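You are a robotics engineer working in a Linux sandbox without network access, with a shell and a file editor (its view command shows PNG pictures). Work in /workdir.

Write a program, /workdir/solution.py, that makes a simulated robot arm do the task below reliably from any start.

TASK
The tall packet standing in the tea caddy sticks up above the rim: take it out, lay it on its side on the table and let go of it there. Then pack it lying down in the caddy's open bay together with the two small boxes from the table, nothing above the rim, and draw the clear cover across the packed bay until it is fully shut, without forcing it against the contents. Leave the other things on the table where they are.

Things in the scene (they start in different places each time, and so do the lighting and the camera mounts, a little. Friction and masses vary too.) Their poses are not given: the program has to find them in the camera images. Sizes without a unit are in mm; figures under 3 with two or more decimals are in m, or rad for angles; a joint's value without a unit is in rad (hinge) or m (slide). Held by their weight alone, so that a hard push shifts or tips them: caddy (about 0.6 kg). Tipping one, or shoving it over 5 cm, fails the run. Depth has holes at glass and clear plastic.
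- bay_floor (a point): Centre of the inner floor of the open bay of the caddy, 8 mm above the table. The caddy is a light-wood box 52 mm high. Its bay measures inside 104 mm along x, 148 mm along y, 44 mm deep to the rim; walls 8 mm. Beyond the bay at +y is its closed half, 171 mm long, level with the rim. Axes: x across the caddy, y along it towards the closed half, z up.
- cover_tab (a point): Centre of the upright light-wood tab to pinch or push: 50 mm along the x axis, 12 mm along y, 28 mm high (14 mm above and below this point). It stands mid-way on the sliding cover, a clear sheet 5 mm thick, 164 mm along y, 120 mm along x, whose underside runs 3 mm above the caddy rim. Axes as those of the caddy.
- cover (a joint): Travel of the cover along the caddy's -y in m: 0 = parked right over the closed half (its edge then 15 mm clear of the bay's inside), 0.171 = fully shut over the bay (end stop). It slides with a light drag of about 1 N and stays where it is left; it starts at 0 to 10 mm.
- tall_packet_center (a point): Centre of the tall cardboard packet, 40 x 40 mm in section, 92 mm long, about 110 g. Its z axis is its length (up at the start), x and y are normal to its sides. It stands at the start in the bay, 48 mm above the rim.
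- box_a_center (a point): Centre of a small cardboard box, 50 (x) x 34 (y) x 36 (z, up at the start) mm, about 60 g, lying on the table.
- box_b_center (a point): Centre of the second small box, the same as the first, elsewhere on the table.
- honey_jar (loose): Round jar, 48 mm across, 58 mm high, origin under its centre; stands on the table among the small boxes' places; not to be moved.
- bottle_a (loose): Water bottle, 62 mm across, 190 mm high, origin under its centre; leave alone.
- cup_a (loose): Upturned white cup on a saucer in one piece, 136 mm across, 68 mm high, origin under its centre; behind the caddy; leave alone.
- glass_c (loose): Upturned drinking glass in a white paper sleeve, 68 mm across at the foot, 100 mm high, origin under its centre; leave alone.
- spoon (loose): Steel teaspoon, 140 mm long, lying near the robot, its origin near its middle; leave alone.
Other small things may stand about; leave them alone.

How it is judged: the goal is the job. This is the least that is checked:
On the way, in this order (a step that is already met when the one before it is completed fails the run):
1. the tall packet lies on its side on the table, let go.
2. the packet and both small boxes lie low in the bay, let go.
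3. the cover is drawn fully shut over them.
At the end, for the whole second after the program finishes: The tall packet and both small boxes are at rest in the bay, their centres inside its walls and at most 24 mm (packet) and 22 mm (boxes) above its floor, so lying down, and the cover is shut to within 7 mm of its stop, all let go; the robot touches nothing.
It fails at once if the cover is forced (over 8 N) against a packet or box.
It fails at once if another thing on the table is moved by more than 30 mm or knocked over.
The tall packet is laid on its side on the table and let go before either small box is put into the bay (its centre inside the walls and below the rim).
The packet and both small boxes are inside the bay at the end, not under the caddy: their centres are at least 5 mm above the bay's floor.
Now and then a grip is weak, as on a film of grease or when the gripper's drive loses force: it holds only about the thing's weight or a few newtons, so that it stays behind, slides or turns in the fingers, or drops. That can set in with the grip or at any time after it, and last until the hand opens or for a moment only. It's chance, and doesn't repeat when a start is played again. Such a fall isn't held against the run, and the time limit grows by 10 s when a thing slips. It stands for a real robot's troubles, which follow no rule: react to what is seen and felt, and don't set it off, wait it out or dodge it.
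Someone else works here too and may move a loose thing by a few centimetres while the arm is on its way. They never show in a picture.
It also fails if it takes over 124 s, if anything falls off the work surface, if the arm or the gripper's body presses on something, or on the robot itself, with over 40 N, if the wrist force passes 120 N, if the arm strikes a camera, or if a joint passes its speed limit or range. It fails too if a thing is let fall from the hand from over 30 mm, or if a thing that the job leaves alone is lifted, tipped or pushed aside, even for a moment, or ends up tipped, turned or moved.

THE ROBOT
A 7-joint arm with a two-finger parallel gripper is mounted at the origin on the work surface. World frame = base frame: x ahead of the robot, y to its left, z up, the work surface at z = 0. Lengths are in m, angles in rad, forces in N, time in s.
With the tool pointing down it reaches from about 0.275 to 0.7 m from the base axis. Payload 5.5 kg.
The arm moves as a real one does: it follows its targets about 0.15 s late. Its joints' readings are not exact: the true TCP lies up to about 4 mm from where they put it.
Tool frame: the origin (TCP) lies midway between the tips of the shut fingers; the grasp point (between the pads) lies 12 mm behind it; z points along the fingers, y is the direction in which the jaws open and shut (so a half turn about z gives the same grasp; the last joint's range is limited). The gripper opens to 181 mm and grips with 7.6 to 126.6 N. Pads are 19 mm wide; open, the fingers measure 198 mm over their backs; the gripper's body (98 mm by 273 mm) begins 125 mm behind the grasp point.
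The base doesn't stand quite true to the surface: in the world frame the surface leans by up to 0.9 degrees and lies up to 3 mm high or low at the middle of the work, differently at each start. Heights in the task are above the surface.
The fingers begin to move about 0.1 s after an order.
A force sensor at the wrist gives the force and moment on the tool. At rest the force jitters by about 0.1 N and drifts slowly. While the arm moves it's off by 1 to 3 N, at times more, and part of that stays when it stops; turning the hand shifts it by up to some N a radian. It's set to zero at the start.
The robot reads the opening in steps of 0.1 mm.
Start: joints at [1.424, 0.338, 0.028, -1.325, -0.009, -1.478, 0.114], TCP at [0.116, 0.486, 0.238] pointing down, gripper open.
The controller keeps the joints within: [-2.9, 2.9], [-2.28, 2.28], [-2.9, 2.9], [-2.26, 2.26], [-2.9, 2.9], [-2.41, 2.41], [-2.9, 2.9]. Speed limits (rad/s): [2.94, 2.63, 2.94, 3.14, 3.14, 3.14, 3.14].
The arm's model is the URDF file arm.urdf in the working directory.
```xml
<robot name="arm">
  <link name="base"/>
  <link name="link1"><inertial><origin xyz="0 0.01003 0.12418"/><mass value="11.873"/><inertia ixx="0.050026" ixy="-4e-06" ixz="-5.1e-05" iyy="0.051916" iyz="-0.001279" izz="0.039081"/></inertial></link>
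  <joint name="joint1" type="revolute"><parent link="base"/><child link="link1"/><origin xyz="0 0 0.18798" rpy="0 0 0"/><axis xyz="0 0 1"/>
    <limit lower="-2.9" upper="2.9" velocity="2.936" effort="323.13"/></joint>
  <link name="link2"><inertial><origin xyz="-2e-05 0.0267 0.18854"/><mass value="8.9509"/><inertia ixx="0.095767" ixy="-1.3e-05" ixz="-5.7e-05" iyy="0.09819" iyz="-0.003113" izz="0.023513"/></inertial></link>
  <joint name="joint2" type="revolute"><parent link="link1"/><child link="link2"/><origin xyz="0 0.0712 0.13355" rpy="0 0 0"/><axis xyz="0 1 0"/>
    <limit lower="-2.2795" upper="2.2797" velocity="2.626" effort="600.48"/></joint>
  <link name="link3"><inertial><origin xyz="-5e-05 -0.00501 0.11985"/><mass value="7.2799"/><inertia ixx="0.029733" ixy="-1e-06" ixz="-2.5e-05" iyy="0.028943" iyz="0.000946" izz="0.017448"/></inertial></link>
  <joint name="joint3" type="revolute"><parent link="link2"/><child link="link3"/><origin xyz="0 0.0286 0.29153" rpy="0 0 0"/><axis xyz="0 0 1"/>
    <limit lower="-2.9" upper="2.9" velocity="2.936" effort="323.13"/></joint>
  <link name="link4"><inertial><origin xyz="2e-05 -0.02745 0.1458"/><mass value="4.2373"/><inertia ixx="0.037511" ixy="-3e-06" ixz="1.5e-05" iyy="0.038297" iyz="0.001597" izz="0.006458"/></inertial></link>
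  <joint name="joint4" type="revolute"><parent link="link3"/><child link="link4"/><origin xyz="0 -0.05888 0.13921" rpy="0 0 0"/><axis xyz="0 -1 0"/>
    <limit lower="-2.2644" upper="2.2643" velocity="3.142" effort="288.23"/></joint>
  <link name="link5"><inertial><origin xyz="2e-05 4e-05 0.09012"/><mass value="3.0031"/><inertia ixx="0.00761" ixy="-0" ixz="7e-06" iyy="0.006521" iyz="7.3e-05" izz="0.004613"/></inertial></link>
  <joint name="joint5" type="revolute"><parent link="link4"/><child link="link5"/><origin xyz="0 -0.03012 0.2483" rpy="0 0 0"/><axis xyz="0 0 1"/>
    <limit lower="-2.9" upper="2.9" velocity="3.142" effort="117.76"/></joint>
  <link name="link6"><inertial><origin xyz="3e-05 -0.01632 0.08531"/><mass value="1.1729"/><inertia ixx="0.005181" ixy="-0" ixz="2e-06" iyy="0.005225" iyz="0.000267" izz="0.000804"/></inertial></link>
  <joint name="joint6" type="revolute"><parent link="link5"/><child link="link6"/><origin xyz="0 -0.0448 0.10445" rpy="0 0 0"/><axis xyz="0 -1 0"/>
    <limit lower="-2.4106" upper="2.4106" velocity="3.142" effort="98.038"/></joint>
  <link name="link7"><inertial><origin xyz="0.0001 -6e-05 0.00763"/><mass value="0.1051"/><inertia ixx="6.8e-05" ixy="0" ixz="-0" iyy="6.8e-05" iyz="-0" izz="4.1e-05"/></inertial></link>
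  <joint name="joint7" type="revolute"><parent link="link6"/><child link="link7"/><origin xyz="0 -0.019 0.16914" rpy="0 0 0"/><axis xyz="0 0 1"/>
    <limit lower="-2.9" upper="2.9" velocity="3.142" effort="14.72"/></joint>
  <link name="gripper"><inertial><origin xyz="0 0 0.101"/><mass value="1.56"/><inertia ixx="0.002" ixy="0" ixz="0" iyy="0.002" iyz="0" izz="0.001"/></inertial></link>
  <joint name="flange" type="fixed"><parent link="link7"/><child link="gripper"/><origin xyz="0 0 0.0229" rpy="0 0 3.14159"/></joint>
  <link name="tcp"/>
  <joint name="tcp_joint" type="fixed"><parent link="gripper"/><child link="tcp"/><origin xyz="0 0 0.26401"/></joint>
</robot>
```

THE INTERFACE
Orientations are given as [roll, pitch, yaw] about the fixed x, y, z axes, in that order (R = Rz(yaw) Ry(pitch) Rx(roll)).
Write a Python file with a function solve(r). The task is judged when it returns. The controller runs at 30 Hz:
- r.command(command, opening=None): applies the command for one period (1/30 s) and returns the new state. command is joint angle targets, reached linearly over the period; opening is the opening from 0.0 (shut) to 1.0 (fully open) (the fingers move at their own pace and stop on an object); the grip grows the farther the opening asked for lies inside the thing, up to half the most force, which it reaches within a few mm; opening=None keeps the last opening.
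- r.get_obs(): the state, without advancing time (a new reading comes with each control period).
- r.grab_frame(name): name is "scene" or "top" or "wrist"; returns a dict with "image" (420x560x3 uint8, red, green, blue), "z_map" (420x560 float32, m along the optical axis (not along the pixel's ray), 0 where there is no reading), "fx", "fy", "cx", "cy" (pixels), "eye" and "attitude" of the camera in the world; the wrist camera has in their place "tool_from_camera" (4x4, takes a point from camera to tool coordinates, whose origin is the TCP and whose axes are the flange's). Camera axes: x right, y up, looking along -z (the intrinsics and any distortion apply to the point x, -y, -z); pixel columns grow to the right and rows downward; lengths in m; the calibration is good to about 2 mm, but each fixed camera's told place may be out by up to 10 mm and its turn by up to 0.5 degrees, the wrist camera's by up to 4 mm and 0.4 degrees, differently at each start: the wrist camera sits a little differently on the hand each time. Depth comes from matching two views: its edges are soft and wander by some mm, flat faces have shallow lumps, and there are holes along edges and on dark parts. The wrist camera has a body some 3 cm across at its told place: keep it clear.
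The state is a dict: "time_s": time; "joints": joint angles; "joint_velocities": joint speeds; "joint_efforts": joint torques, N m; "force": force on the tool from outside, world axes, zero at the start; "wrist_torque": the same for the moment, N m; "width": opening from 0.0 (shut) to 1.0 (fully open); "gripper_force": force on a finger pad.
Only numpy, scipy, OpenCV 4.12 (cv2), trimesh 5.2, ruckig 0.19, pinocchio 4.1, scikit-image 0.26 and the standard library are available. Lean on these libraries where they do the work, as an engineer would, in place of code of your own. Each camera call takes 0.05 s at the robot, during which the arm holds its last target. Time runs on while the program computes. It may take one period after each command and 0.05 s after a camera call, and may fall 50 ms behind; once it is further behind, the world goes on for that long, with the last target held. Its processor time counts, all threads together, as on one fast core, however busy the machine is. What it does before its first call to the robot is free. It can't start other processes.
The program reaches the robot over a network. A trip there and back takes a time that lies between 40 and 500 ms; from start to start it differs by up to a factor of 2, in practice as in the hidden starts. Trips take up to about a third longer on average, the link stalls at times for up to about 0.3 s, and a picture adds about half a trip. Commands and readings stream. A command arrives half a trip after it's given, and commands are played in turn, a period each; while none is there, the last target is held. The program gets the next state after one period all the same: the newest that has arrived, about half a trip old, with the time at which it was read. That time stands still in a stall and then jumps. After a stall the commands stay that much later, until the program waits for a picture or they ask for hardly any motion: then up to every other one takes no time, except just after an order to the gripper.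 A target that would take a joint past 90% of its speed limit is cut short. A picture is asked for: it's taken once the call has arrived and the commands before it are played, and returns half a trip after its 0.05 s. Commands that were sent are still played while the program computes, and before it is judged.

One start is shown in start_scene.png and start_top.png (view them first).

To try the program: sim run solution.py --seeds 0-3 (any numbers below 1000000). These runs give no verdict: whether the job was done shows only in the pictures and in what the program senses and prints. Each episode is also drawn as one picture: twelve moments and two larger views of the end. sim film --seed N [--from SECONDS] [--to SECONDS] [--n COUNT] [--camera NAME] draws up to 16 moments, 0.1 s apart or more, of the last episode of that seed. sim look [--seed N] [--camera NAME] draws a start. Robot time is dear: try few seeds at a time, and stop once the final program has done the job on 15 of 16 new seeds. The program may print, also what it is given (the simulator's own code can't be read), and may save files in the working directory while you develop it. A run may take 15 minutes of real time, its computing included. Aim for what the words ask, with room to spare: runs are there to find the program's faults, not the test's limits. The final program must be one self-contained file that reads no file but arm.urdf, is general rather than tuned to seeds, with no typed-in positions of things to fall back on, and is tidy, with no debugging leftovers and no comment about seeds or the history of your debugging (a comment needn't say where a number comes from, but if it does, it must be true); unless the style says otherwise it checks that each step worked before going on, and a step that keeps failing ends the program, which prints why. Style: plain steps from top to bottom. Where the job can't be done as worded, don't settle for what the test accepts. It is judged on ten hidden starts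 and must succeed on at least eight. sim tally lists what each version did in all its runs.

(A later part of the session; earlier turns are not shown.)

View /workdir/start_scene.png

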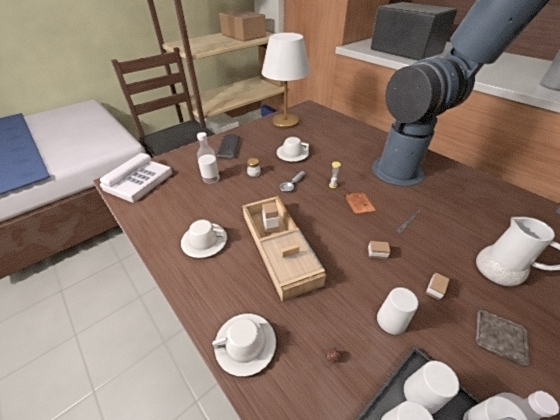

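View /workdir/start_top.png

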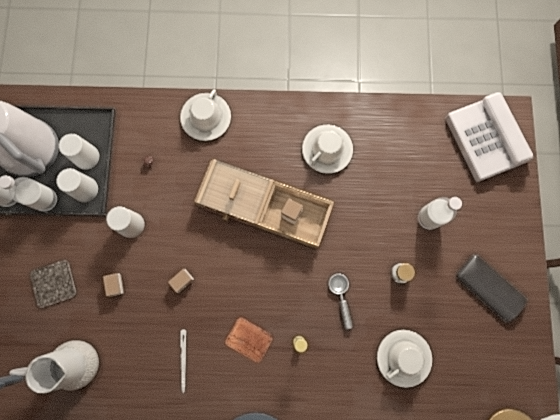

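```bash
cd /workdir; cat > solution.py <<'E'
"""Lay the tall packet on the table, pack it with two boxes into the tea caddy, shut the cover.

The top camera gives a rough survey; every grasp and every placing is aimed with the wrist
camera. Each step looks at its own result and tries again if it is not what was meant.
Poses are 4x4 matrices in the table frame: the world frame tipped so that the table is z = 0.
"""
from dataclasses import dataclass
from functools import lru_cache
from itertools import permutations, product

import cv2
import numpy as np
import pinocchio as pin
from numpy.linalg import inv, norm
from scipy.optimize import least_squares

cv2.setNumThreads(1)

# Things (m). The caddy's frame lies on the table under the centre of the bay.
PACKET = (0.040, 0.040, 0.092)
BOX = (0.050, 0.034, 0.036)
LYING_HEIGHT = 0.041
BAY_HALF = np.array([0.052, 0.074])
CADDY_LOW, CADDY_HIGH = np.array([-0.060, -0.082]), np.array([0.060, 0.253])
FLOOR, RIM, COVER_TOP, TAB_TOP = 0.008, 0.052, 0.060, 0.088
TAB_HALF = np.array([0.025, 0.006])
COVER_TRAVEL = 0.171            # the tab goes from y = COVER_TRAVEL (parked) to y = 0 (shut)

# Packing order, each with its preferred place in the bay; the gaps leave room for the fingers.
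PACKING = (("the packet", PACKET, (0.0, -0.035)),
           ("the first box", BOX, (-0.026, 0.030)),
           ("the second box", BOX, (0.023, 0.030)))

# Robot.
RATE = 30
FULL_OPENING = 0.181
PAD_HALF_WIDTH, FINGER_THICKNESS = 0.0095, 0.0085
FINGER_FRONT, PAD_ROOT = 0.0165, -0.080     # tool x and z of finger faces the wrist camera sees
RELEASE_GAP = 0.006
JOINT_LIMITS = np.array([2.8, 2.2, 2.8, 2.22, 2.8, 2.1, 2.85])
JOINT_SPEEDS = np.array([1.3, 1.2, 1.3, 1.5, 1.7, 1.7, 2.3])
CONTACT_FORCE = 5.0
ATTEMPTS = 5

# Height map.
CELL, MAP_ORIGIN, MAP_SHAPE = 0.002, np.array([-0.2, -0.8]), (560, 800)
TALL = 0.13                     # things this high can meet the gripper's body


class GiveUp(Exception):
    """A step cannot be done; the message says why."""


# ---------------------------------------------------------------- geometry

def pose(x=0.0, y=0.0, z=0.0, roll=0.0, pitch=0.0, yaw=0.0):
    return pin.SE3(pin.rpy.rpyToMatrix(roll, pitch, yaw), np.array([x, y, z], float)).homogeneous


def apply(T, points):
    T = T.astype(points.dtype)
    return (points.reshape(-1, 3) @ T[:3, :3].T + T[:3, 3]).reshape(points.shape)


def raised(T, dz):
    return pose(z=dz) @ T


def yaw_of(T):
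    return np.arctan2(T[1, 0], T[0, 0])


def separation(A, B):
    """Distance and angle between two poses."""
    return norm(A[:3, 3] - B[:3, 3]), norm(pin.log3(A[:3, :3].T @ B[:3, :3]))


def ease(u):
    """Minimum-jerk progress; its peak speed is 1.875 times the mean."""
    u = np.clip(u, 0, 1)
    return u ** 3 * (10 - 15 * u + 6 * u * u)


def cuboid_surface(low, high, step):
    axes = [np.linspace(a, b, int(np.ceil((b - a) / step)) + 1) for a, b in zip(low, high)]
    grid = np.stack(np.meshgrid(*axes), -1).reshape(-1, 3)
    return grid[((grid == low) | (grid == high)).any(1)]


def within(points, low, high):
    inside = True
    for axis, (a, b) in enumerate(zip(low, high)):
        inside = inside & (points[..., axis] > a) & (points[..., axis] < b)
    return inside


def grow(mask, pixels):
    return cv2.dilate(mask.astype(np.uint8), np.ones((2 * pixels + 1,) * 2, np.uint8)) > 0


@dataclass
class Block:
    """A cuboid: the pose of its centre and its size along that pose's axes."""
    pose: np.ndarray
    size: np.ndarray

    @property
    def centre(self):
        return self.pose[:3, 3]

    @property
    def top(self):
        return self.corners()[:, 2].max()

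    def corners(self, margin=0.0):
        signs = np.array(list(product((-1.0, 1.0), repeat=3)))
        return apply(self.pose, signs * (self.size / 2 + margin))

    def surface(self, step, margin=0.0):
        half = self.size / 2 + margin
        return apply(self.pose, cuboid_surface(-half, half, step))

    def contains(self, points, margin):
        half = self.size / 2 + margin
        return within(apply(inv(self.pose), points), -half, half)

    def moved(self, T):
        return Block(T @ self.pose, self.size)

    def lies_on(self, level):
        return abs(self.top - level - self.size[2]) < 0.005 and self.size[2] < LYING_HEIGHT


@lru_cache
def body_points():
    """The gripper's body, the wrist camera and the wrist in the tool frame, with a margin."""
    return np.vstack([cuboid_surface((-0.061, -0.149, -0.264), (0.061, 0.149, -0.125), 0.016),
                      cuboid_surface((0.05, -0.025, -0.275), (0.115, 0.04, -0.215), 0.02),
                      cuboid_surface((-0.06, -0.06, -0.45), (0.06, 0.06, -0.264), 0.04)])


@lru_cache
def hand_points(opening, margin):
    """The body and the fingers at that opening, the fingers grown by the margin."""
    side, back = PAD_HALF_WIDTH + margin, opening / 2 + FINGER_THICKNESS + margin
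    finger = np.vstack([
        cuboid_surface((-side, opening / 2, PAD_ROOT), (side, back, margin), 0.006),
        cuboid_surface((-side - 0.008, opening / 2, -0.13), (side + 0.008, back + 0.005, PAD_ROOT), 0.012)])
    return np.vstack([finger, finger * (1, -1, 1), body_points()])


# ---------------------------------------------------------------- the arm

class Arm:
    """Kinematics and streamed motion."""

    def __init__(self, robot):
        self.model = pin.buildModelFromUrdf("arm.urdf")
        self.data = self.model.createData()
        self.frame = self.model.getFrameId("tcp")
        self.robot = robot
        self.state = robot.get_obs()
        self.home = np.array(self.state["joints"])
        self.q = self.home.copy()
        self.opening = FULL_OPENING
        self.table_from_world = np.eye(4)
        self.forces = [self.state["force"]]
        self.gripped_width = None       # set while something should be in the hand
        self.lost_at = None             # where the fingers were felt to shut on nothing

    @property
    def width(self):
        return self.state["width"] * FULL_OPENING

    def tool(self, q=None):
        """Tool pose at the joints q, by default at the last target."""
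        pin.framesForwardKinematics(self.model, self.data, self.q if q is None else np.asarray(q))
        return self.table_from_world @ self.data.oMf[self.frame].homogeneous

    def joints_for(self, T, seed=None):
        """Elbow-up joints for a tool pose with joint 3 held still, or None if out of reach."""
        if seed is None:
            wrist = T[:3, 3] - 0.45 * T[:3, 2]
            q = self.home.copy()
            q[0] = np.arctan2(wrist[1], wrist[0])
            q[6] += pin.log3(self.tool(q)[:3, :3].T @ T[:3, :3])[2]
        else:
            q = seed.copy()
        goal = inv(self.table_from_world) @ T
        for _ in range(30):
            pin.framesForwardKinematics(self.model, self.data, q)
            now = self.data.oMf[self.frame]
            error = np.concatenate([goal[:3, 3] - now.translation, pin.log3(goal[:3, :3] @ now.rotation.T)])
            if norm(error) < 2e-5:
                q[6] = (q[6] + np.pi) % (2 * np.pi) - np.pi
                return q if (abs(q) < JOINT_LIMITS).all() and q[3] < -0.3 and q[5] < -0.25 else None
            J = pin.computeFrameJacobian(self.model, self.data, q, self.frame, pin.LOCAL_WORLD_ALIGNED)
            J[:, 2] = 0
            step = J.T @ np.linalg.solve(J @ J.T + 1e-4 * np.eye(6), error)
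            q += step * min(1.0, 0.4 / abs(step).max())
        return None

    def reaches(self, T):
        """Joints for T, provided that the tool can also rise straight up from there."""
        q = self.joints_for(T)
        return q if q is not None and self.joints_for(raised(T, 0.12), q) is not None else None

    def send(self, q):
        self.q = q
        self.state = self.robot.command(q, self.opening / FULL_OPENING)
        self.forces = self.forces[-2:] + [self.state["force"]]
        if self.gripped_width and self.lost_at is None and self.width < self.gripped_width - 0.004:
            self.lost_at = self.tool(self.state["joints"])[:3, 3]

    def hold(self, seconds):
        for _ in range(round(seconds * RATE)):
            self.send(self.q)

    def settle(self):
        """Wait until the readings show the arm at its target."""
        for _ in range(RATE):
            self.send(self.q)
            if abs(self.state["joints"] - self.q).max() < 0.002:
                break

    def blended_path(self, waypoints):
        """Joint targets through the waypoints, each leg starting before the last has ended."""
        legs, start, last = [], 0.0, self.q
        for q in waypoints:
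            reach = norm(self.tool(q)[:3, 3] - self.tool(last)[:3, 3])
            span = max((abs(q - last) / JOINT_SPEEDS).max(), reach / 0.7)
            duration = max(1.875 * span, 1.5 * np.sqrt(span), 0.1)
            if legs:
                start = max(legs[-1][0], legs[-1][0] + legs[-1][1] - 0.45 * min(duration, legs[-1][1]))
            legs.append((start, duration, q - last))
            last = q
        t = np.arange(1, np.ceil((start + duration) * RATE) + 1) / RATE
        return self.q + sum(np.outer(ease((t - t0) / dt), change) for t0, dt, change in legs)

    def line(self, T, speed, guarded=False):
        """Move the tool straight to T at that peak speed. If guarded, stop on contact and return False."""
        start = self.tool()
        distance, angle = separation(start, T)
        turn = pin.log3(start[:3, :3].T @ T[:3, :3])
        duration = max(1.875 * max(distance / speed, angle / 0.8), 2.2 * np.sqrt(distance), 0.2)
        steps = int(np.ceil(duration * RATE))
        rest = np.mean(self.forces, axis=0)
        for u in ease(np.arange(1, steps + 1) / steps):
            between = pin.SE3(start[:3, :3] @ pin.exp3(u * turn), (1 - u) * start[:3, 3] + u * T[:3, 3])
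            q = self.joints_for(between.homogeneous, self.q)
            if q is None:
                raise GiveUp("a straight move leaves the arm's reach")
            self.send(q)
            if guarded and norm(np.mean(self.forces[-2:], axis=0) - rest) > CONTACT_FORCE:
                self.send(np.array(self.state["joints"]))
                return False
        return True

    def close_on(self, width):
        """Grip; True if the fingers stopped on something of that width."""
        self.opening = width - 0.008
        for _ in range(2 * RATE):
            before = self.width
            self.send(self.q)
            stopped = self.state["gripper_force"] > 5 and abs(self.width - before) < 2e-4
            if stopped or self.width < width - 0.006:
                break
        self.hold(0.15)
        self.gripped_width, self.lost_at = self.width, None
        return abs(self.width - width) < 0.005

    def open_to(self, opening):
        self.opening, self.gripped_width = opening, None
        for _ in range(2 * RATE):
            self.send(self.q)
            if abs(self.width - opening) < 0.001:
                break


# ---------------------------------------------------------------- seeing

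@dataclass
class View:
    """One picture as table-frame points, a point per pixel."""
    image: np.ndarray
    points: np.ndarray
    rays: np.ndarray
    eye: np.ndarray
    tool: np.ndarray
    holes: np.ndarray       # no depth reading
    hand: np.ndarray        # on or right beside the gripper
    solid: np.ndarray       # on a real surface, not in the smear behind an edge


def pixel_rays(frame):
    rows, columns = np.indices(frame["z_map"].shape, dtype=np.float32)
    return np.stack([(columns - frame["cx"]) / frame["fx"], (frame["cy"] - rows) / frame["fy"],
                     -np.ones_like(rows)], -1).astype(np.float32)


def wrist_mount(frame, opening):
    """The wrist camera's pose on the tool, shifted so that the open fingers appear where they are."""
    mount = frame["tool_from_camera"]
    points = apply(mount, pixel_rays(frame) * frame["z_map"][..., None])[frame["z_map"] > 0]
    half = opening / 2
    shanks = points[within(points, (-0.03, -half - 0.03, -0.11), (0.03, half + 0.03, -0.09))]
    inner = shanks[abs(shanks[:, 0] - 0.002) < 0.005, 1]
    y = (np.median(inner[inner < 0]) + np.median(inner[inner > 0])) / 2
    x = np.median(shanks[abs(abs(shanks[:, 1] - y) - half - 0.008) < 0.002, 0])
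    ledge = (abs(abs(points[:, 1] - y) - half - 0.0012) < 0.0006) & (abs(points[:, 0] - x + FINGER_FRONT) < 0.005)
    z = np.median(points[ledge & (abs(points[:, 2] - PAD_ROOT) < 0.008), 2])
    shift = np.array([FINGER_FRONT - x, -y, PAD_ROOT - z])
    if not norm(shift) < 0.01:
        raise GiveUp("the wrist camera does not show the fingers where they should be")
    return pose(*shift) @ mount


def level_table(points):
    """The small motion that brings the table's points to z = 0."""
    plane = np.array([0.0, 0.0, np.median(points[abs(points[:, 2]) < 0.025, 2])])
    rows = np.c_[points[:, :2], np.ones(len(points))]
    for tolerance in (0.012, 0.005, 0.003, 0.002):
        flat = abs(rows @ plane - points[:, 2]) < tolerance
        plane = np.linalg.lstsq(rows[flat], points[flat, 2], rcond=None)[0]
    return pose(z=-plane[2], roll=-plane[1], pitch=plane[0])


def take_view(arm, frame, camera):
    """Make a View of a frame whose camera has that pose, and level the table frame by it."""
    depth = cv2.medianBlur(frame["z_map"], 3)
    rays = pixel_rays(frame)
    sample = apply(camera, rays[::6, ::6] * depth[::6, ::6, None])[depth[::6, ::6] > 0]
    correction = level_table(sample)
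    arm.table_from_world = correction @ arm.table_from_world
    camera = correction @ camera
    tool = arm.tool(arm.state["joints"])
    rays = rays @ camera[:3, :3].T.astype(np.float32)
    points = rays * depth[..., None] + camera[:3, 3].astype(np.float32)
    holes = depth == 0
    local = apply(inv(tool), points)
    fingers = within(local, (-0.025, -arm.width / 2 - 0.02, -0.14), (0.025, arm.width / 2 + 0.02, 0.004))
    body = within(local, (-0.065, -0.15, -0.3), (0.065, 0.15, -0.12))
    hand = grow((fingers | body) & ~holes, 3)
    spread = cv2.morphologyEx(depth, cv2.MORPH_GRADIENT, np.ones((3, 3), np.uint8))
    solid = ~holes & (spread < 0.003 + 6 * depth / frame["fx"])
    return View(frame["image"], points, rays, camera[:3, 3], tool, holes, hand, solid)


def cells(points):
    index = np.round((points[..., :2] - MAP_ORIGIN) / CELL).astype(int)
    return np.clip(index[..., 0], 0, MAP_SHAPE[0] - 1), np.clip(index[..., 1], 0, MAP_SHAPE[1] - 1)


def rasterise(points):
    """The greatest height in each cell of the map, -1 where there is no point."""
    heights = np.full(MAP_SHAPE, -1, np.float32)
    np.maximum.at(heights.ravel(), np.ravel_multi_index(cells(points), MAP_SHAPE), points[:, 2])
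    return heights


def paint(heights, corners, value):
    rows, columns = cells(corners)
    cv2.fillConvexPoly(heights, cv2.convexHull(np.c_[columns, rows].astype(np.int32)), float(value))


def match_caddy(view, near, radius, yaws):
    """Rough caddy pose: the best match of its outline to what is raised or is clear plastic."""
    cell, middle = 0.004, (CADDY_LOW + CADDY_HIGH) / 2
    rays = view.rays[view.holes & ~view.hand]
    clear = view.eye + rays * ((COVER_TOP - view.eye[2]) / rays[:, 2:])
    points = np.vstack([view.points[~view.holes & ~view.hand], clear]).astype(np.float32)
    heights = cv2.dilate(rasterise(points), np.ones((2, 2), np.uint8))
    evidence = np.where(heights > 0.03, 1, np.where(heights > -0.02, -1, 0)).astype(np.float32)
    count = int((radius + 0.2) / cell) * 2 + 1
    corner = near - count // 2 * cell
    grid = corner + np.moveaxis(np.indices((count, count)), 0, -1) * cell
    evidence = evidence[cells(grid)]
    offsets = np.moveaxis(np.indices((97, 97)) - 48, 0, -1) * cell
    best = -np.inf, None
    for yaw in yaws:
        turn = pose(yaw=yaw)[:2, :2]
        local = offsets @ turn + middle
        template = (2.0 * within(local, CADDY_LOW, CADDY_HIGH) - within(local, -BAY_HALF, BAY_HALF)
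                    - within(local, CADDY_LOW - 0.02, CADDY_HIGH + 0.02))
        scores = cv2.matchTemplate(evidence, template.astype(np.float32), cv2.TM_CCORR)
        if scores.max() > best[0]:
            index = np.array(np.unravel_index(scores.argmax(), scores.shape))
            best = scores.max(), pose(*(corner + (index + 48) * cell - turn @ middle), yaw=yaw)
    return best[1]


def fit_caddy(view, guess, far_end=False):
    """Exact caddy pose from the outer edges of its long sides and of one end, or None."""
    middle = apply(guess, np.r_[(CADDY_LOW + CADDY_HIGH) / 2, 0])[:2]
    caddy = match_caddy(view, middle, 0.05, yaw_of(guess) + np.radians(np.arange(-9, 10, 3)))
    rim = view.points[~view.holes & ~view.hand & (abs(view.points[..., 2] - RIM) < 0.006)].astype(float)
    end = (1, 1, CADDY_HIGH[1]) if far_end else (1, -1, -CADDY_LOW[1])
    for window in (0.014, 0.007, 0.005):
        local = apply(inv(caddy), rim)
        rows, gaps = [], []
        for axis, sign, place in ((0, 1, CADDY_HIGH[0]), (0, -1, CADDY_HIGH[0]), end):
            outside, along = sign * local[:, axis] - place, local[:, 1 - axis]
            near = (abs(outside) < window) & (along > CADDY_LOW[1 - axis] + 0.006) \
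                & (along < CADDY_HIGH[1 - axis] - 0.006)
            slices = np.floor(along[near] / 0.004)
            if len(np.unique(slices)) < 10:
                return None
            for k in np.unique(slices):
                lever = (k + 0.5) * 0.004
                rows.append((sign, 0, -sign * lever) if axis == 0 else (0, sign, sign * lever))
                gaps.append(outside[near][slices == k].max())
        rows, gaps = np.array(rows), np.array(gaps)
        fit = least_squares(lambda x: rows @ x - gaps, np.zeros(3), lambda x: rows.copy(),
                            loss="cauchy", f_scale=0.001)
        caddy = caddy @ pose(*fit.x[:2], yaw=fit.x[2])
    return caddy if np.median(abs(fit.fun)) < 0.0015 else None


def find_tab(view, caddy):
    """The y of the cover's tab in the caddy's frame, or None."""
    local = apply(inv(caddy), view.points[view.solid & ~view.hand])
    top = local[within(local, (-0.02, -0.02, TAB_TOP - 0.003), (0.02, COVER_TRAVEL + 0.02, TAB_TOP + 0.003))]
    if len(top) < 100:
        return None
    low, high = np.percentile(top[:, 1], (2, 98))
    return (low + high) / 2 if high - low < 0.02 else None


def block_behind_face(face, size):
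    """The cuboid of that size one of whose faces these points fill, with its misfit; or None."""
    middle = face.mean(0)
    normal = np.linalg.eigh(np.cov(face.T))[1][:, 0]
    normal = np.array([0.0, 0.0, 1.0]) if abs(normal[2]) > 0.995 else normal * np.sign(normal[2])
    plane = pin.Quaternion.FromTwoVectors(np.array([0.0, 0.0, 1.0]), normal).matrix()
    flat = ((face - middle) @ plane)[:, :2].astype(np.float32)
    _, sides, angle = cv2.minAreaRect(flat)
    if cv2.contourArea(cv2.convexHull(flat)) < 0.85 * sides[0] * sides[1]:
        return None
    axes = plane @ pose(yaw=np.radians(angle))[:3, :3]
    low, high = np.percentile((face - middle) @ axes, (1, 99), axis=0)
    found = []
    for dims in map(np.array, permutations(size)):
        centre = middle + axes @ np.r_[(low + high)[:2] / 2, -dims[2] / 2]
        block = Block(pin.SE3(axes, centre).homogeneous, dims)
        short = dims[:2] - (high - low)[:2]
        bottom = block.corners()[:, 2].min()
        if short.min() > -0.003 and short.max() < 0.008 and bottom > -0.005:
            found.append((abs(short - 0.002).sum() + min(abs(bottom), abs(bottom - FLOOR), 0.005), block))
    return min(found, key=lambda item: item[0], default=None)


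def find_blocks(view, size, ignore):
    """Cuboids of that size in any attitude, each known by a whole flat face that looks upwards."""
    smooth = cv2.GaussianBlur(view.points, (0, 0), 1.5)
    normals = np.cross(cv2.Sobel(smooth, -1, 0, 1), cv2.Sobel(smooth, -1, 1, 0))
    normals /= norm(normals, axis=-1, keepdims=True) + 1e-12
    even = norm(cv2.blur(normals, (5, 5)), axis=-1) > 0.98
    usable = view.solid & ~view.hand & ~ignore & (view.points[..., 2] > 0.012)
    cores = usable & even & (normals[..., 2] > 0.6)
    count, labels, stats, _ = cv2.connectedComponentsWithStats(cores.astype(np.uint8), connectivity=4)
    found = []
    for label in range(1, count):
        left, top, width, height, area = stats[label]
        if not 120 < area < 15000 or min(left, top) < 8 or left + width > labels.shape[1] - 8:
            continue
        crop = np.s_[top - 8:top + height + 8, left - 8:left + width + 8]
        core, points = labels[crop] == label, view.points[crop].astype(float)
        normal = np.linalg.eigh(np.cov(points[core].T))[1][:, 0]
        face = grow(core, 6) & usable[crop] & (abs((points - points[core].mean(0)) @ normal) < 0.002)
        if face.sum() > 0.9 * area:
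            found.append(block_behind_face(points[face], size))
    return [block for _, block in sorted(filter(None, found), key=lambda item: item[0])]


def block_in_hand(view, meant):
    """The held block in the tool frame, or None. Between the pads it can only slide and pitch."""
    local = apply(inv(view.tool), view.points)
    strip = view.solid & within(local, (-0.11, -meant.size[1] / 2 + 0.005, -0.11),
                                (0.11, meant.size[1] / 2 - 0.005, 0.09))
    count, labels = cv2.connectedComponents(strip.astype(np.uint8), connectivity=4)
    near = strip & within(local, (-0.03, -1, -0.08), (0.03, 1, 0.0))
    gripped = np.bincount(labels[near], minlength=count) > 40
    points = local[gripped[labels]].astype(float)
    if len(points) < 200:
        return None
    points = points[::len(points) // 1000 + 1]
    eye = apply(inv(view.tool), view.eye)

    def faces(pitch):
        frame = meant.pose @ pose(pitch=pitch)
        towards = np.sign(apply(inv(frame), eye)[::2])
        profile = apply(inv(frame), points)[:, ::2] * towards
        depths = np.percentile(profile, 99, axis=0) - profile
        return np.minimum(depths.min(1), 0.01).mean(), frame, towards, profile, depths

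    rough = min(np.radians(np.arange(-45, 46, 5)), key=lambda pitch: faces(pitch)[0])
    _, frame, towards, profile, depths = min(map(faces, rough + np.radians(np.arange(-4, 4.1, 0.5))),
                                             key=lambda item: item[0])
    on_face = depths < 0.003
    main = on_face.sum(0).argmax()
    edges = np.percentile(profile, 99.5, axis=0)
    edges[main] = np.median(profile[on_face[:, main], main])
    length = np.ptp(profile[on_face[:, main], 1 - main])
    dims = meant.size[::2]
    if abs(length - dims[main]) < abs(length - dims[1 - main]) - 0.008:
        dims = dims[::-1]
    x, z = (edges - dims / 2) * towards
    return Block(frame @ pose(x=x, z=z), np.array([dims[0], meant.size[1], dims[1]]))


class Scene:
    """What is known of the table: a height map, the caddy and what has been packed into it."""

    def __init__(self, arm):
        self.arm = arm
        self.heights = np.zeros(MAP_SHAPE, np.float32)
        self.littered = np.zeros(MAP_SHAPE, bool)       # flat things, and where the table ends
        self.caddy = None
        self.tab = COVER_TRAVEL
        self.packed = []                                # blocks in the caddy's frame
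        self.leads = {PACKET: [], BOX: []}              # where to look for each kind, best first
        self.mount = None

    def look(self):
        """Take a wrist picture with the arm at rest and bring the height map up to date."""
        self.arm.hold(0.3)
        frame = self.arm.robot.grab_frame("wrist")
        self.arm.state = self.arm.robot.get_obs()
        if self.mount is None:
            self.mount = wrist_mount(frame, self.arm.width)
        view = take_view(self.arm, frame, self.arm.tool(self.arm.state["joints"]) @ self.mount)
        self.map_wrist_view(view)
        return view

    def map_wrist_view(self, view):
        points = view.points[view.solid & ~view.hand & (view.points[..., 2] < 0.3)]
        if self.arm.gripped_width:
            points = points[norm(points - view.tool[:3, 3].astype(np.float32), axis=1) > 0.1]
        seen = rasterise(points)
        # Tall things are never cleared: their tops may be out of the picture, or transparent.
        self.heights = np.where((seen < -0.02) | (self.heights > np.maximum(seen, TALL)), self.heights, seen)

    def map_top_view(self, view, shift):
        """Start the map and the leads afresh from the top view, whose points are off by -shift."""
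        points = view.points + shift.astype(np.float32)
        height = points[..., 2]
        seen = ~view.holes & ~view.hand
        heights = cv2.dilate(rasterise(points[seen & (height < 0.3)]), np.ones((3, 3), np.uint8)).clip(0)
        tall = cv2.dilate(heights * (heights > TALL), cv2.getStructuringElement(cv2.MORPH_ELLIPSE, (11, 11)))
        self.heights = np.maximum(np.where(heights > 0.008, heights, 0), tall)
        brightness = view.image.max(-1)
        bright = brightness > 1.25 * cv2.medianBlur(brightness, 61) + 10
        table = rasterise(points[seen & ~bright & (abs(height) < 0.008)]) > -1
        self.littered = ~grow(table, 1)
        self.littered[cells(points[seen & bright])] = True
        count, labels = cv2.connectedComponents((seen & (height > 0.02)).astype(np.uint8))
        leads = []
        for label in range(1, count):
            blob = points[labels == label]
            top, span = np.percentile(blob[:, 2], 90), max(cv2.minAreaRect(blob[:, :2].copy())[1])
            if 0.028 < top < 0.046 and 0.035 < span < 0.08 and norm(blob.mean(0)) < 0.75:
                leads.append((abs(top - BOX[2]) + abs(span - BOX[0]) / 2, blob.mean(0)[:2].astype(float)))
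        self.leads[BOX] = [place for _, place in sorted(leads, key=lambda item: item[0])]

    def refit_caddy(self, view, far_end=False):
        caddy = fit_caddy(view, self.caddy, far_end)
        if caddy is not None:
            self.caddy = caddy
        return caddy is not None

    def caddy_parts(self):
        """The caddy as blocks, in the order in which they are painted on the map."""
        spans = ((CADDY_LOW, CADDY_HIGH, RIM + 0.003), (-BAY_HALF, BAY_HALF, FLOOR),
                 ((CADDY_LOW[0], self.tab - 0.082), (CADDY_HIGH[0], self.tab + 0.082), COVER_TOP),
                 ((0, self.tab) - TAB_HALF, (0, self.tab) + TAB_HALF, TAB_TOP))
        parts = [Block(pose(*np.add(low, high) / 2, top / 2), np.r_[np.subtract(high, low), top])
                 for low, high, top in spans]
        return [part.moved(self.caddy) for part in parts + self.packed]

    def obstacles(self, without=None):
        """The height map, less one block, with the caddy and its contents drawn exactly."""
        heights = self.heights.copy()
        if without is not None:
            paint(heights, without.corners(0.007), 0)
        parts = self.caddy_parts()
        paint(heights, parts[0].corners(0.005), 0)
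        for part in parts:
            paint(heights, part.corners(), part.top)
        return heights

    def known_pixels(self, view):
        """The pixels that show the caddy or what has been packed into it."""
        mask = view.points[..., 2] > 0.012
        local = apply(inv(self.caddy), view.points[mask])
        known = within(local, (*CADDY_LOW - 0.003, 0), (*CADDY_HIGH + 0.003, COVER_TOP + 0.003))
        known &= ~within(local, -BAY_HALF + 0.001, BAY_HALF - 0.001)
        for block in self.packed:
            known |= block.contains(local, 0.002)
        mask[mask] = known
        return mask

    def over_bay(self, point):
        return bool(within(apply(inv(self.caddy), np.r_[point[:2], 0.0]), -BAY_HALF, BAY_HALF))


# ---------------------------------------------------------------- planning

def is_clear(heights, T, points):
    points = apply(T, points)
    return (points[:, 2] > heights[cells(points)]).all()


def swept_points(opening, held):
    """What has to stay clear of things in free motion, in the tool frame."""
    hand = hand_points(round(opening, 3), 0.012)
    return hand if held is None else np.vstack([hand, held.surface(0.008, 0.014)])


def hover_over(heights, T, points, least):
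    """T raised by the least amount given, and further until the points are clear."""
    for rise in np.arange(least, 0.3, 0.01):
        if is_clear(heights, raised(T, rise - 0.008), points):
            return raised(T, rise)
    raise GiveUp("there is no room for the hand above its goal")


def travel(scene, goal, held=None):
    """Move through free space to the goal, rising on the way as far as things demand."""
    arm = scene.arm
    heights, points = scene.obstacles(), swept_points(max(arm.opening, arm.width), held)
    start, end = arm.tool(), arm.joints_for(goal)
    if end is None:
        raise GiveUp("a place that the job needs is out of reach")
    for level in np.arange(min(start[2, 3], goal[2, 3]), 0.4, 0.03):
        waypoints = [arm.joints_for(raised(T, level - T[2, 3]), q) if level > T[2, 3] else q
                     for T, q in ((start, arm.q), (goal, end))] + [end]
        if any(q is None for q in waypoints):
            break
        path = arm.blended_path([q for q, last in zip(waypoints, [arm.q] + waypoints) if q is not last])
        tools = (arm.tool(q) for q in path[::2])
        # Straight above either end the hand is as clear as it is at that end.
        if all(is_clear(heights, T, points) or is_above(T, start) or is_above(T, goal) for T in tools):
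            for q in path:
                arm.send(q)
            return
    raise GiveUp("there is no clear way to the next place")


def is_above(T, base):
    distance, angle = separation(raised(T, min(0, base[2, 3] - T[2, 3])), base)
    return distance < 0.004 and angle < 0.03


def look_down_on(scene, place, height, yaw=None):
    """Bring the wrist camera over a place, the fingers open and out of the way, and look."""
    arm = scene.arm
    yaw = np.arctan2(place[1], place[0]) if yaw is None else yaw
    spot = place[:2] - 0.025 * np.array([np.cos(yaw), np.sin(yaw)])
    spot *= np.clip(norm(spot), 0.33, 0.64) / norm(spot)
    arm.opening = FULL_OPENING
    goal = pose(*spot, height, roll=np.pi, yaw=yaw)
    travel(scene, hover_over(scene.obstacles(), goal, swept_points(arm.opening, None), 0.0))
    return scene.look()


def look_at_caddy(scene, y, height):
    """Look down on the point y of the caddy's long axis, which runs across the picture."""
    place = apply(scene.caddy, np.array([0.0, y, 0.0]))
    outwards = scene.caddy[:3, 0] @ place > 0
    return look_down_on(scene, place, height, yaw_of(scene.caddy) + (0 if outwards else np.pi))


def grasps(block):
    """(cost, tool pose, block in the tool frame) of the grasps that let the block be put down lying.

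    In the tool frame the block's y axis runs between the jaws and its z axis is the one to end upwards.
    """
    options = []
    for order, jaw_sign, up_sign in product(permutations(range(3)), (1, -1), (1, -1)):
        size = block.size[list(order)]
        jaw, up = jaw_sign * block.pose[:3, order[1]], up_sign * block.pose[:3, order[2]]
        if size[2] > LYING_HEIGHT or abs(jaw[2]) > 0.6 or up[2] < -0.3:
            continue
        frame = pin.SE3(np.c_[np.cross(jaw, up), jaw, up], block.centre).homogeneous
        end = max(size[0] / 2 - 0.017, 0.0)
        for lean, along in product(np.radians((0, -20, 20, -35, 35, -45, 45, -55, 55)), {0.0, -end, end}):
            depth = min(0.010, (size[2] / 2 - 0.007 - PAD_HALF_WIDTH * abs(np.sin(lean))) / np.cos(lean))
            grip = pose(x=along, pitch=lean) @ pose(roll=np.pi) @ pose(z=depth)
            tilt = np.arccos(np.clip(-(frame @ grip)[2, 2], -1, 1))
            if tilt < np.radians(56):
                cost = 3 * tilt ** 2 + 3 * lean ** 2 + 3 * abs(along) + 30 * abs(size[1] - 0.05)
                options.append((cost, frame @ grip, Block(inv(grip), size)))
    return options


def bay_spot(size, slot, packed):
    """A block's pose in the caddy's frame: clear of walls and contents, fingers included, and near
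    its slot; or None. The block is gripped along its y axis."""
    grid = np.stack(np.meshgrid(*(np.arange(-half, half, 0.001) for half in BAY_HALF)), -1).reshape(-1, 2)
    taken = [block.surface(0.008) for block in packed]
    taken = np.unique(np.vstack(taken)[:, :2].round(3), axis=0) if packed else np.empty((0, 2))
    fingers = (PAD_HALF_WIDTH, (size[1] + RELEASE_GAP) / 2 + FINGER_THICKNESS)
    for yaw, halves in ((0.0, np.array([size[:2] / 2, fingers])),
                        (np.pi / 2, np.array([size[:2] / 2, fingers])[:, ::-1])):
        room = (BAY_HALF - halves.max(0) - abs(grid)).min(1)
        places, room = grid[room > 0], room[room > 0]
        for point, half in product(taken, halves):
            room = np.minimum(room, np.maximum(abs(places[:, 0] - point[0]) - half[0],
                                               abs(places[:, 1] - point[1]) - half[1]))
        if len(room) and room.max() > 0.003:
            best = places[np.argmax(np.minimum(room, 0.007) - 0.01 * norm(places - slot, axis=1))]
            return pose(*best, FLOOR + size[2] / 2, yaw=yaw)
    return None


def leaves_room(packed, to_come):
    """Whether the things still to be packed fit into the bay beside these."""
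    for _, size, slot in to_come:
        size = np.array(sorted(size))[[0, 2, 1]]
        spot = bay_spot(size, slot, packed)
        if spot is None:
            return False
        packed = packed + [Block(spot, size)]
    return True


def nearest_placing(arm, frames, held, heights, points):
    """Of the poses offered for the held block, the tool pose that needs the least joint motion."""
    tools = [frame @ inv(held.pose) for frame in frames]
    options = [(T, arm.reaches(T)) for T in tools if is_clear(heights, T, points)]
    options = [(norm((q - arm.q) / JOINT_SPEEDS), T) for T, q in options if q is not None]
    return min(options, key=lambda item: item[0], default=(0, None))[1]


def placing_in_bay(scene, held, slot):
    """Tool pose that puts the held block into the bay, or None."""
    upright = held.pose[2, 2] < -np.cos(np.radians(12))
    if not upright or held.size[2] > LYING_HEIGHT or held.size[1] > 0.06:
        return None
    spot = bay_spot(held.size, slot, scene.packed)
    if spot is None:
        return None
    frames = [scene.caddy @ spot @ pose(yaw=yaw) for yaw in (0, np.pi)]
    return nearest_placing(scene.arm, frames, held, scene.obstacles(), body_points())


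def placing_on_table(scene, held):
    """Tool pose that puts the held block on a bare patch of table, lying if the grip allows; or None."""
    heights = scene.obstacles()
    bare, low = (cv2.distanceTransform(free.astype(np.uint8), cv2.DIST_L2, 5) * CELL
                 for free in ((heights < 0.005) & ~scene.littered, heights < TALL))
    spots = np.mgrid[0:0.6:0.02, -0.6:0.6:0.02].reshape(2, -1).T
    spots = spots[(abs(norm(spots, axis=1) - 0.47) < 0.11) & (low[cells(spots)] > 0.18) & (bare[cells(spots)] > 0.06)]
    merit = np.minimum(bare[cells(spots)], 0.085) - 0.1 * norm(spots - scene.caddy[:2, 3], axis=1)
    sides = [Block(held.pose @ pose(pitch=k * np.pi / 2), held.size[::-1] if k % 2 else held.size) for k in range(4)]
    sides = [side for side in sides if side.pose[2, 2] < -np.cos(np.radians(58))]
    points = hand_points(round(held.size[1] + 0.02, 3), 0.001)
    for side in sorted(sides, key=lambda side: (side.size[2] > LYING_HEIGHT, side.pose[2, 2])):
        for spot in spots[np.argsort(-merit)][:24:3]:
            frames = [pose(*spot, side.size[2] / 2, yaw=yaw) for yaw in np.radians(np.arange(0, 360, 30))]
            T = nearest_placing(scene.arm, frames, side, heights, points)
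            if T is not None:
                return T
    return None


def plan_grasp(scene, block, slot):
    """(tool pose, opening, block in the tool frame) for a grasp that can take the block straight to
    its slot in the bay; failing that, or with no slot, for one that can lay it on the table."""
    arm, heights = scene.arm, scene.obstacles(without=block)
    now, options = arm.tool(), grasps(block)
    options.sort(key=lambda option: option[0] + 0.1 * separation(option[1], now)[1])
    for to_bay in (True, False) if slot else (False,):
        for _, T, held in options:
            openings = (round(held.size[1] + gap, 3) for gap in (0.040, 0.024, 0.014, 0.007))
            opening = next((o for o in openings if is_clear(heights, T, hand_points(o, 0.002))), None)
            if opening is None or arm.reaches(T) is None:
                continue
            if (placing_in_bay(scene, held, slot) if to_bay else placing_on_table(scene, held)) is not None:
                return T, opening, held
    raise GiveUp("there is no room to grasp the thing and put it down")


# ---------------------------------------------------------------- handling

def locate(scene, size, name):
    """Find a block of that size that is not yet packed: at the leads first, then all around."""
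    sweep = [0.48 * np.array([np.cos(angle), np.sin(angle)]) for angle in (0.0, -0.7, 0.7)]
    leads = scene.leads[size]
    while leads or sweep:
        place = leads.pop(0) if leads else sweep.pop(0)
        if scene.over_bay(place):
            view = look_at_caddy(scene, 0.0, 0.15)
            scene.refit_caddy(view)
        else:
            view = look_down_on(scene, place, 0.19)
        blocks = find_blocks(view, size, scene.known_pixels(view))
        if blocks:
            return min(blocks, key=lambda block: round(norm(block.centre[:2] - place) / 0.03))
    raise GiveUp(f"{name} cannot be found")


def pick(scene, block, size, slot):
    """Grasp and lift the block. Returns it in the tool frame, or None with a lead on where it is."""
    arm = scene.arm
    for looks in range(4):
        grasp, opening, held = plan_grasp(scene, block, slot)
        hover = hover_over(scene.obstacles(), grasp, swept_points(opening, None), block.top + 0.04 - grasp[2, 3])
        distance, angle = separation(raised(arm.tool(), hover[2, 3] - arm.tool()[2, 3]), hover)
        arm.opening = opening
        if looks and distance < 0.012 and angle < 0.15:
            break
        travel(scene, hover)
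        view = scene.look()
        blocks = find_blocks(view, size, scene.known_pixels(view))
        blocks = [other for other in blocks if norm(other.centre - block.centre) < 0.08]
        if not blocks or looks == 3:
            print("the thing is no longer where it was seen")
            scene.leads[size].insert(0, block.centre[:2])
            return None
        block = blocks[0]

    arm.line(raised(grasp, block.top + 0.03 - grasp[2, 3]), 0.2)
    arrived = arm.line(grasp, 0.1, guarded=True)
    if arrived and arm.close_on(held.size[1]):
        arm.line(hover_over(scene.obstacles(without=block), grasp, swept_points(opening, held), 0.04), 0.2)
        paint(scene.heights, block.corners(0.007), 0)
        return held
    print("the fingers did not close on the thing" if arrived else "the fingers met something on the way down")
    arm.open_to(opening)
    arm.line(hover, 0.15)
    scene.leads[size].insert(0, block.centre[:2])
    return None


def put_down(scene, held, slot):
    """Set the held block down at its slot in the bay, or else on the table, and let go.

    Returns where to look for it afterwards.
    """
    arm = scene.arm
    checked, blocked = False, 0
    for _ in range(2 * ATTEMPTS):
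        if arm.lost_at is not None:
            break
        goal = placing_in_bay(scene, held, slot) if slot and blocked < 2 else None
        to_bay = goal is not None
        goal = goal if to_bay else placing_on_table(scene, held)
        if goal is None:
            raise GiveUp("there is nowhere to put the thing down")
        hover = hover_over(scene.obstacles(), goal, swept_points(arm.width, held), 0.04)
        distance, angle = separation(arm.tool(), hover)
        if not (checked and distance < 0.03 and angle < 0.25):
            travel(scene, hover, held)
            view = scene.look()
            if to_bay:
                scene.refit_caddy(view)
            seen = block_in_hand(view, held)
            held, checked = seen or held, seen is not None
            continue

        arm.line(hover, 0.15)
        arm.hold(0.15)
        if arm.line(raised(goal, 0.008), 0.07, guarded=True):
            arm.line(raised(goal, 0.0005), 0.025, guarded=True)
        if arm.tool()[2, 3] < goal[2, 3] + 0.007 and arm.lost_at is None:
            arm.hold(0.15)
            arm.open_to(arm.width + (RELEASE_GAP if to_bay else 0.02))
            arm.line(raised(hover, 0.02), 0.2)
            return held.moved(goal).centre[:2]
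        print("the thing did not go all the way down")
        arm.line(hover, 0.1)
        checked, blocked = False, blocked + 1
    else:
        raise GiveUp("the thing in the hand cannot be put down")
    print("the thing slipped out of the fingers")
    arm.gripped_width = None
    return arm.lost_at[:2]


def move_block(scene, block, size, slot=None):
    held = pick(scene, block, size, slot)
    if held is not None:
        scene.leads[size].insert(0, put_down(scene, held, slot))


# ---------------------------------------------------------------- the steps

def survey(scene):
    """Find the caddy, the boxes and the obstacles from above, then the caddy exactly from close by."""
    arm = scene.arm
    frame = arm.robot.grab_frame("top")
    top = take_view(arm, frame, pose(*frame["eye"], *frame["attitude"]))
    scene.map_top_view(top, np.zeros(3))
    rough = match_caddy(top, np.array([0.4, 0.0]), 0.4, np.radians(np.arange(0, 360, 6)))
    scene.caddy = rough
    for height in (0.19, 0.23):
        view = look_at_caddy(scene, 0.03, height)
        if scene.refit_caddy(view):
            middle = np.r_[(CADDY_LOW + CADDY_HIGH) / 2, 0]
            scene.map_top_view(top, apply(scene.caddy, middle) - apply(rough, middle))
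            scene.map_wrist_view(view)
            scene.leads[PACKET] = [scene.caddy[:2, 3]]
            return
    raise GiveUp("the caddy cannot be found")


def lay_packet_on_table(scene):
    """Returns the packet as it lies there, let go."""
    packet = locate(scene, PACKET, "the packet")
    for _ in range(ATTEMPTS):
        move_block(scene, packet, PACKET)
        packet = locate(scene, PACKET, "the packet")
        if packet.lies_on(0.0) and not scene.over_bay(packet.centre):
            return packet
    raise GiveUp("the packet will not lie on its side on the table")


def pack(scene, block, index):
    """Put the block low into the bay, where it leaves room for what comes after it."""
    name, size, slot = PACKING[index]
    for _ in range(ATTEMPTS):
        if scene.over_bay(block.centre) and block.lies_on(FLOOR):
            packed = scene.packed + [block.moved(inv(scene.caddy))]
            if leaves_room(packed, PACKING[index + 1:]):
                scene.packed = packed
                return
        move_block(scene, block, size, slot)
        block = locate(scene, size, name)
    raise GiveUp(f"{name} will not lie in its place in the bay")


def shut_cover(scene):
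    """Straddle the tab and draw it to the stop; unpinched, it cannot lift or twist the caddy."""
    arm = scene.arm
    gap = 0.026
    for _ in range(ATTEMPTS):
        view = look_at_caddy(scene, COVER_TRAVEL / 2, 0.17)
        tab = find_tab(view, scene.caddy)
        if tab is None or not scene.refit_caddy(view, far_end=tab < COVER_TRAVEL / 2):
            continue
        scene.tab = find_tab(view, scene.caddy) or tab
        if scene.tab < 0.003:
            return
        local = apply(inv(scene.caddy), view.points[view.solid & ~view.hand])
        open_end = min(BAY_HALF[1], scene.tab - 0.088)
        if within(local, (-0.048, -0.07, RIM + 0.002), (0.048, open_end - 0.004, 0.12)).sum() > 30:
            raise GiveUp("something stands above the rim, so the cover must not be drawn")

        turn = pose(roll=np.pi, yaw=0 if view.tool[:3, 0] @ scene.caddy[:3, 0] > 0 else np.pi)
        start = scene.caddy @ pose(0, scene.tab, COVER_TOP + 0.009) @ turn
        end = scene.caddy @ pose(0, TAB_HALF[1] - gap / 2, COVER_TOP + 0.009) @ turn
        arm.opening = gap
        travel(scene, raised(start, 0.05))
        arm.settle()
        if arm.line(start, 0.08, guarded=True):
            arm.settle()
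            if not arm.line(end, 0.08, guarded=True):
                print("the cover resisted")
            arm.hold(0.3)
            arm.line(scene.caddy @ pose(y=0.004) @ inv(scene.caddy) @ arm.tool(), 0.05)
        arm.line(raised(arm.tool(), 0.06), 0.2)
    raise GiveUp("the cover will not shut")


def solve(r):
    scene = Scene(Arm(r))
    try:
        survey(scene)
        packet = lay_packet_on_table(scene)
        print("the packet lies on the table")
        pack(scene, packet, 0)
        print("the packet lies in the bay")
        pack(scene, locate(scene, BOX, "the first box"), 1)
        print("the first box lies in the bay")
        pack(scene, locate(scene, BOX, "the second box"), 2)
        print("the second box lies in the bay")
        shut_cover(scene)
        print(f"the cover is shut, {1000 * scene.tab:.1f} mm from its stop")
    except GiveUp as reason:
        print(f"stopped: {reason}")
E
cat > dev/off.py <<'E'
import pickle,sys,time,numpy as np,cv2
sys.path.insert(0,'.'); import solution as S
np.set_printoptions(precision=4,suppress=True,linewidth=150)
class R:
    def get_obs(s): return s.s
    def grab_frame(s,n): return s.f
    def command(s,q,o): return s.s
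def T(n,f,*a,**k):
    t=time.process_time(); r=f(*a,**k); print('    [%s %.0f ms]'%(n,(time.process_time()-t)*1e3)); return r
for p in (0,1):
    d=pickle.load(open(f'data/p{p}.pkl','rb')); r=R(); r.s=d['frames'][0][2]; arm=S.Arm(r); sc=S.Scene(arm)
    f=d['frames'][0][1]; top=T('view',S.take_view,arm,f,S.pose(*f['eye'],*f['attitude'])); T('map',sc.map_top_view,top,np.zeros(3)); print(sc.leads)
    sc.caddy=T('match',S.match_caddy,top,np.array([.4,0]),.4,np.radians(np.arange(0,360,6))); print(sc.caddy[:2,3],np.degrees(S.yaw_of(sc.caddy)))
    for i in (3,4,5,6,8,10):
        _,r.f,r.s,_=d['frames'][i]; arm.q=r.s['joints']; v=T('look',sc.look)
        ok=T('fit',sc.refit_caddy,v); print(i,ok,sc.caddy[:2,3],np.degrees(S.yaw_of(sc.caddy)),S.find_tab(v,sc.caddy))
        for size in (S.BOX,S.PACKET):
            for b in T('blocks',S.find_blocks,v,size,sc.known_pixels(v)):
                print('  ',b.centre,b.size,np.degrees(S.yaw_of(b.pose)).round(1))
                if i in(4,6):
                    g=T('plan',S.plan_grasp,sc,b,(0.02,.03) if size==S.BOX else None); print(g[0][:3,2:].T,g[1],g[2].size,arm.joints_for(g[0]))
                    if size==S.PACKET: t=T('tab',S.placing_on_table,sc,g[2]); print(t[:3,2:].T,arm.joints_for(t))
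    h=cv2.applyColorMap(np.clip(sc.obstacles()/.2*255,0,255).astype(np.uint8),cv2.COLORMAP_TURBO); h[sc.littered&(sc.obstacles()<.005)]=255
    cv2.imwrite(f'm{p+1}.png',h[::-1,::-1])
cv2.imwrite('m.png',np.hstack([cv2.imread('m1.png'),cv2.imread('m2.png')]))
E
OMP_NUM_THREADS=1 python dev/off.py | awk '/^    \[/{printf "%s",$0;next}{print}'
```

View /workdir/m.png

```text
    [view 538 ms]    [map 583 ms]{(0.04, 0.04, 0.092): [], (0.05, 0.034, 0.036): [array([0.4322, 0.3477]), array([0.4349, 0.1503]), array([ 0.0871, -0.6444])]}
    [match 355 ms][ 0.6176 -0.1093] -18.000000000000014
    [look 107 ms]    [fit 93 ms]3 False [ 0.6176 -0.1093] -18.000000000000014 None
    [blocks 203 ms]   [0.4208 0.3486 0.0179] [0.034 0.05  0.036] 0.4
   [0.4242 0.1547 0.0178] [0.034 0.05  0.036] 32.6
    [blocks 37 ms]    [look 33 ms]    [fit 57 ms]4 False [ 0.6176 -0.1093] -18.000000000000014 None
    [blocks 30 ms]   [0.4214 0.3477 0.0179] [0.034 0.05  0.036] 0.4
    [plan 17 ms][[ 0.     -0.     -1.    ]
 [ 0.4214  0.3477  0.0079]] 0.09 [0.034 0.05  0.036] [ 0.7568  0.6098  0.0281 -1.5588 -0.0029 -0.9657  0.7744]
   [0.4241 0.1545 0.0179] [0.034 0.05  0.036] 33.3
    [plan 15 ms][[ 0.     -0.     -1.    ]
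 [ 0.4241  0.1545  0.0079]] 0.09 [0.034 0.05  0.036] [ 0.4298  0.4431  0.0281 -1.8673  0.0045 -0.8286 -0.1298]
    [blocks 30 ms]    [look 29 ms]    [fit 74 ms]5 True [ 0.6076 -0.1036] -19.68090468298264 0.16136089265346526
    [blocks 31 ms]   [ 0.6253 -0.0833  0.075 ] [0.034 0.036 0.05 ] 2.9
    [blocks 35 ms]   [ 0.6253 -0.0833  0.054 ] [0.04  0.04  0.092] 2.9
    [look 33 ms]    [fit 72 ms]6 True [ 0.607  -0.1043] -19.281196691348942 0.16139258444309235
    [blocks 31 ms]   [ 0.6261 -0.0852  0.0749] [0.034 0.036 0.05 ] 0.6
    [plan 93 ms][[ 0.7071  0.0068 -0.7071]
 [ 0.6294 -0.0851  0.0797]] 0.076 [0.05  0.036 0.034] [-0.406   0.3556  0.0281 -2.123   1.8341 -0.284  -2.1246]
    [blocks 29 ms]   [ 0.6261 -0.0852  0.0539] [0.04  0.04  0.092] 0.6
    [plan 29 ms][[ 0.0068 -0.7071 -0.7071]
 [ 0.6262 -0.0915  0.0477]] 0.054 [0.092 0.04  0.04 ] [ 0.3874  0.97    0.0281 -1.2578 -0.7406 -1.353   2.3008]
    [tab 15 ms][[-0.3536 -0.6124 -0.7071]
 [ 0.4569 -0.0854  0.0137]] [ 0.3527  0.9856  0.0281 -1.3018 -0.4674 -1.5214 -0.488 ]
    [look 34 ms]    [fit 74 ms]8 True [ 0.6071 -0.1058] -18.616786714006373 None
    [blocks 30 ms]   [ 0.6242 -0.0849  0.0749] [0.036 0.034 0.05 ] 0.1
    [blocks 28 ms]   [ 0.6242 -0.0849  0.0539] [0.04  0.04  0.092] 0.1
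    [look 31 ms]    [fit 60 ms]10 False [ 0.6071 -0.1058] -18.616786714006373 None
    [blocks 32 ms]   [ 0.6261 -0.0876  0.0748] [0.034 0.036 0.05 ] 89.4
    [blocks 30 ms]   [ 0.6261 -0.0876  0.0538] [0.04  0.04  0.092] 89.4
    [view 23 ms]    [map 128 ms]{(0.04, 0.04, 0.092): [], (0.05, 0.034, 0.036): [array([ 0.4251, -0.3544]), array([0.3765, 0.3516]), array([0.0651, 0.0152])]}
    [match 297 ms][ 0.5929 -0.009 ] 6.000000000000001
    [look 89 ms]    [fit 101 ms]3 False [ 0.5929 -0.009 ] 6.000000000000001 None
    [blocks 53 ms]   [0.3835 0.3395 0.0179] [0.034 0.05  0.036] 83.2
    [blocks 51 ms]    [look 50 ms]    [fit 74 ms]4 False [ 0.5929 -0.009 ] 6.000000000000001 None
    [blocks 91 ms]   [0.3846 0.3402 0.0179] [0.034 0.05  0.036] 79.7
    [plan 18 ms][[ 0.     -0.     -1.    ]
 [ 0.3846  0.3402  0.0079]] 0.09 [0.034 0.05  0.036] [ 0.7957  0.5693  0.0281 -1.6493 -0.0015 -0.9333 -0.5715]
    [blocks 42 ms]    [look 42 ms]    [fit 85 ms]5 True [ 0.5991 -0.0222] 5.68312808994395 0.16411860138177872
    [blocks 36 ms]   [ 0.433  -0.3655  0.0178] [0.05  0.034 0.036] 6.7
   [ 0.5927 -0.0318  0.0749] [0.034 0.036 0.05 ] 88.3
    [blocks 36 ms]   [ 0.5927 -0.0318  0.0539] [0.04  0.04  0.092] 88.3
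    [look 40 ms]    [fit 102 ms]6 True [ 0.599 -0.023] 5.627592927891181 None
    [blocks 33 ms]   [ 0.5935 -0.0327  0.075 ] [0.036 0.034 0.05 ] 86.5
    [plan 112 ms][[-0.0427 -0.7058 -0.7071]
 [ 0.5933 -0.037   0.0707]] 0.074 [0.05  0.034 0.036] [ 0.4757  0.9911  0.0281 -1.1502 -0.6601 -1.5159  2.3379]
    [blocks 30 ms]   [ 0.5935 -0.0327  0.054 ] [0.04  0.04  0.092] 86.5
    [plan 46 ms][[-0.0427 -0.7058 -0.7071]
 [ 0.5931 -0.039   0.0477]] 0.064 [0.092 0.04  0.04 ] [ 0.4732  1.0168  0.0281 -1.1684 -0.664  -1.4799  2.363 ]
    [tab 14 ms][[ 0.      0.7071 -0.7071]
 [ 0.44   -0.0137  0.0137]] [-0.592   0.8377  0.0281 -1.4742  0.6254 -1.3756  0.7082]
    [look 31 ms]    [fit 74 ms]8 True [ 0.5995 -0.0241] 5.560528723762928 None
    [blocks 27 ms]   [ 0.5929 -0.0315  0.075 ] [0.034 0.036 0.05 ] 88.3
    [blocks 32 ms]   [ 0.5929 -0.0315  0.054 ] [0.04  0.04  0.092] 88.3
    [look 35 ms]    [fit 76 ms]10 True [ 0.6002 -0.0231] 5.675444610569528 None
    [blocks 32 ms]    [blocks 32 ms]
```

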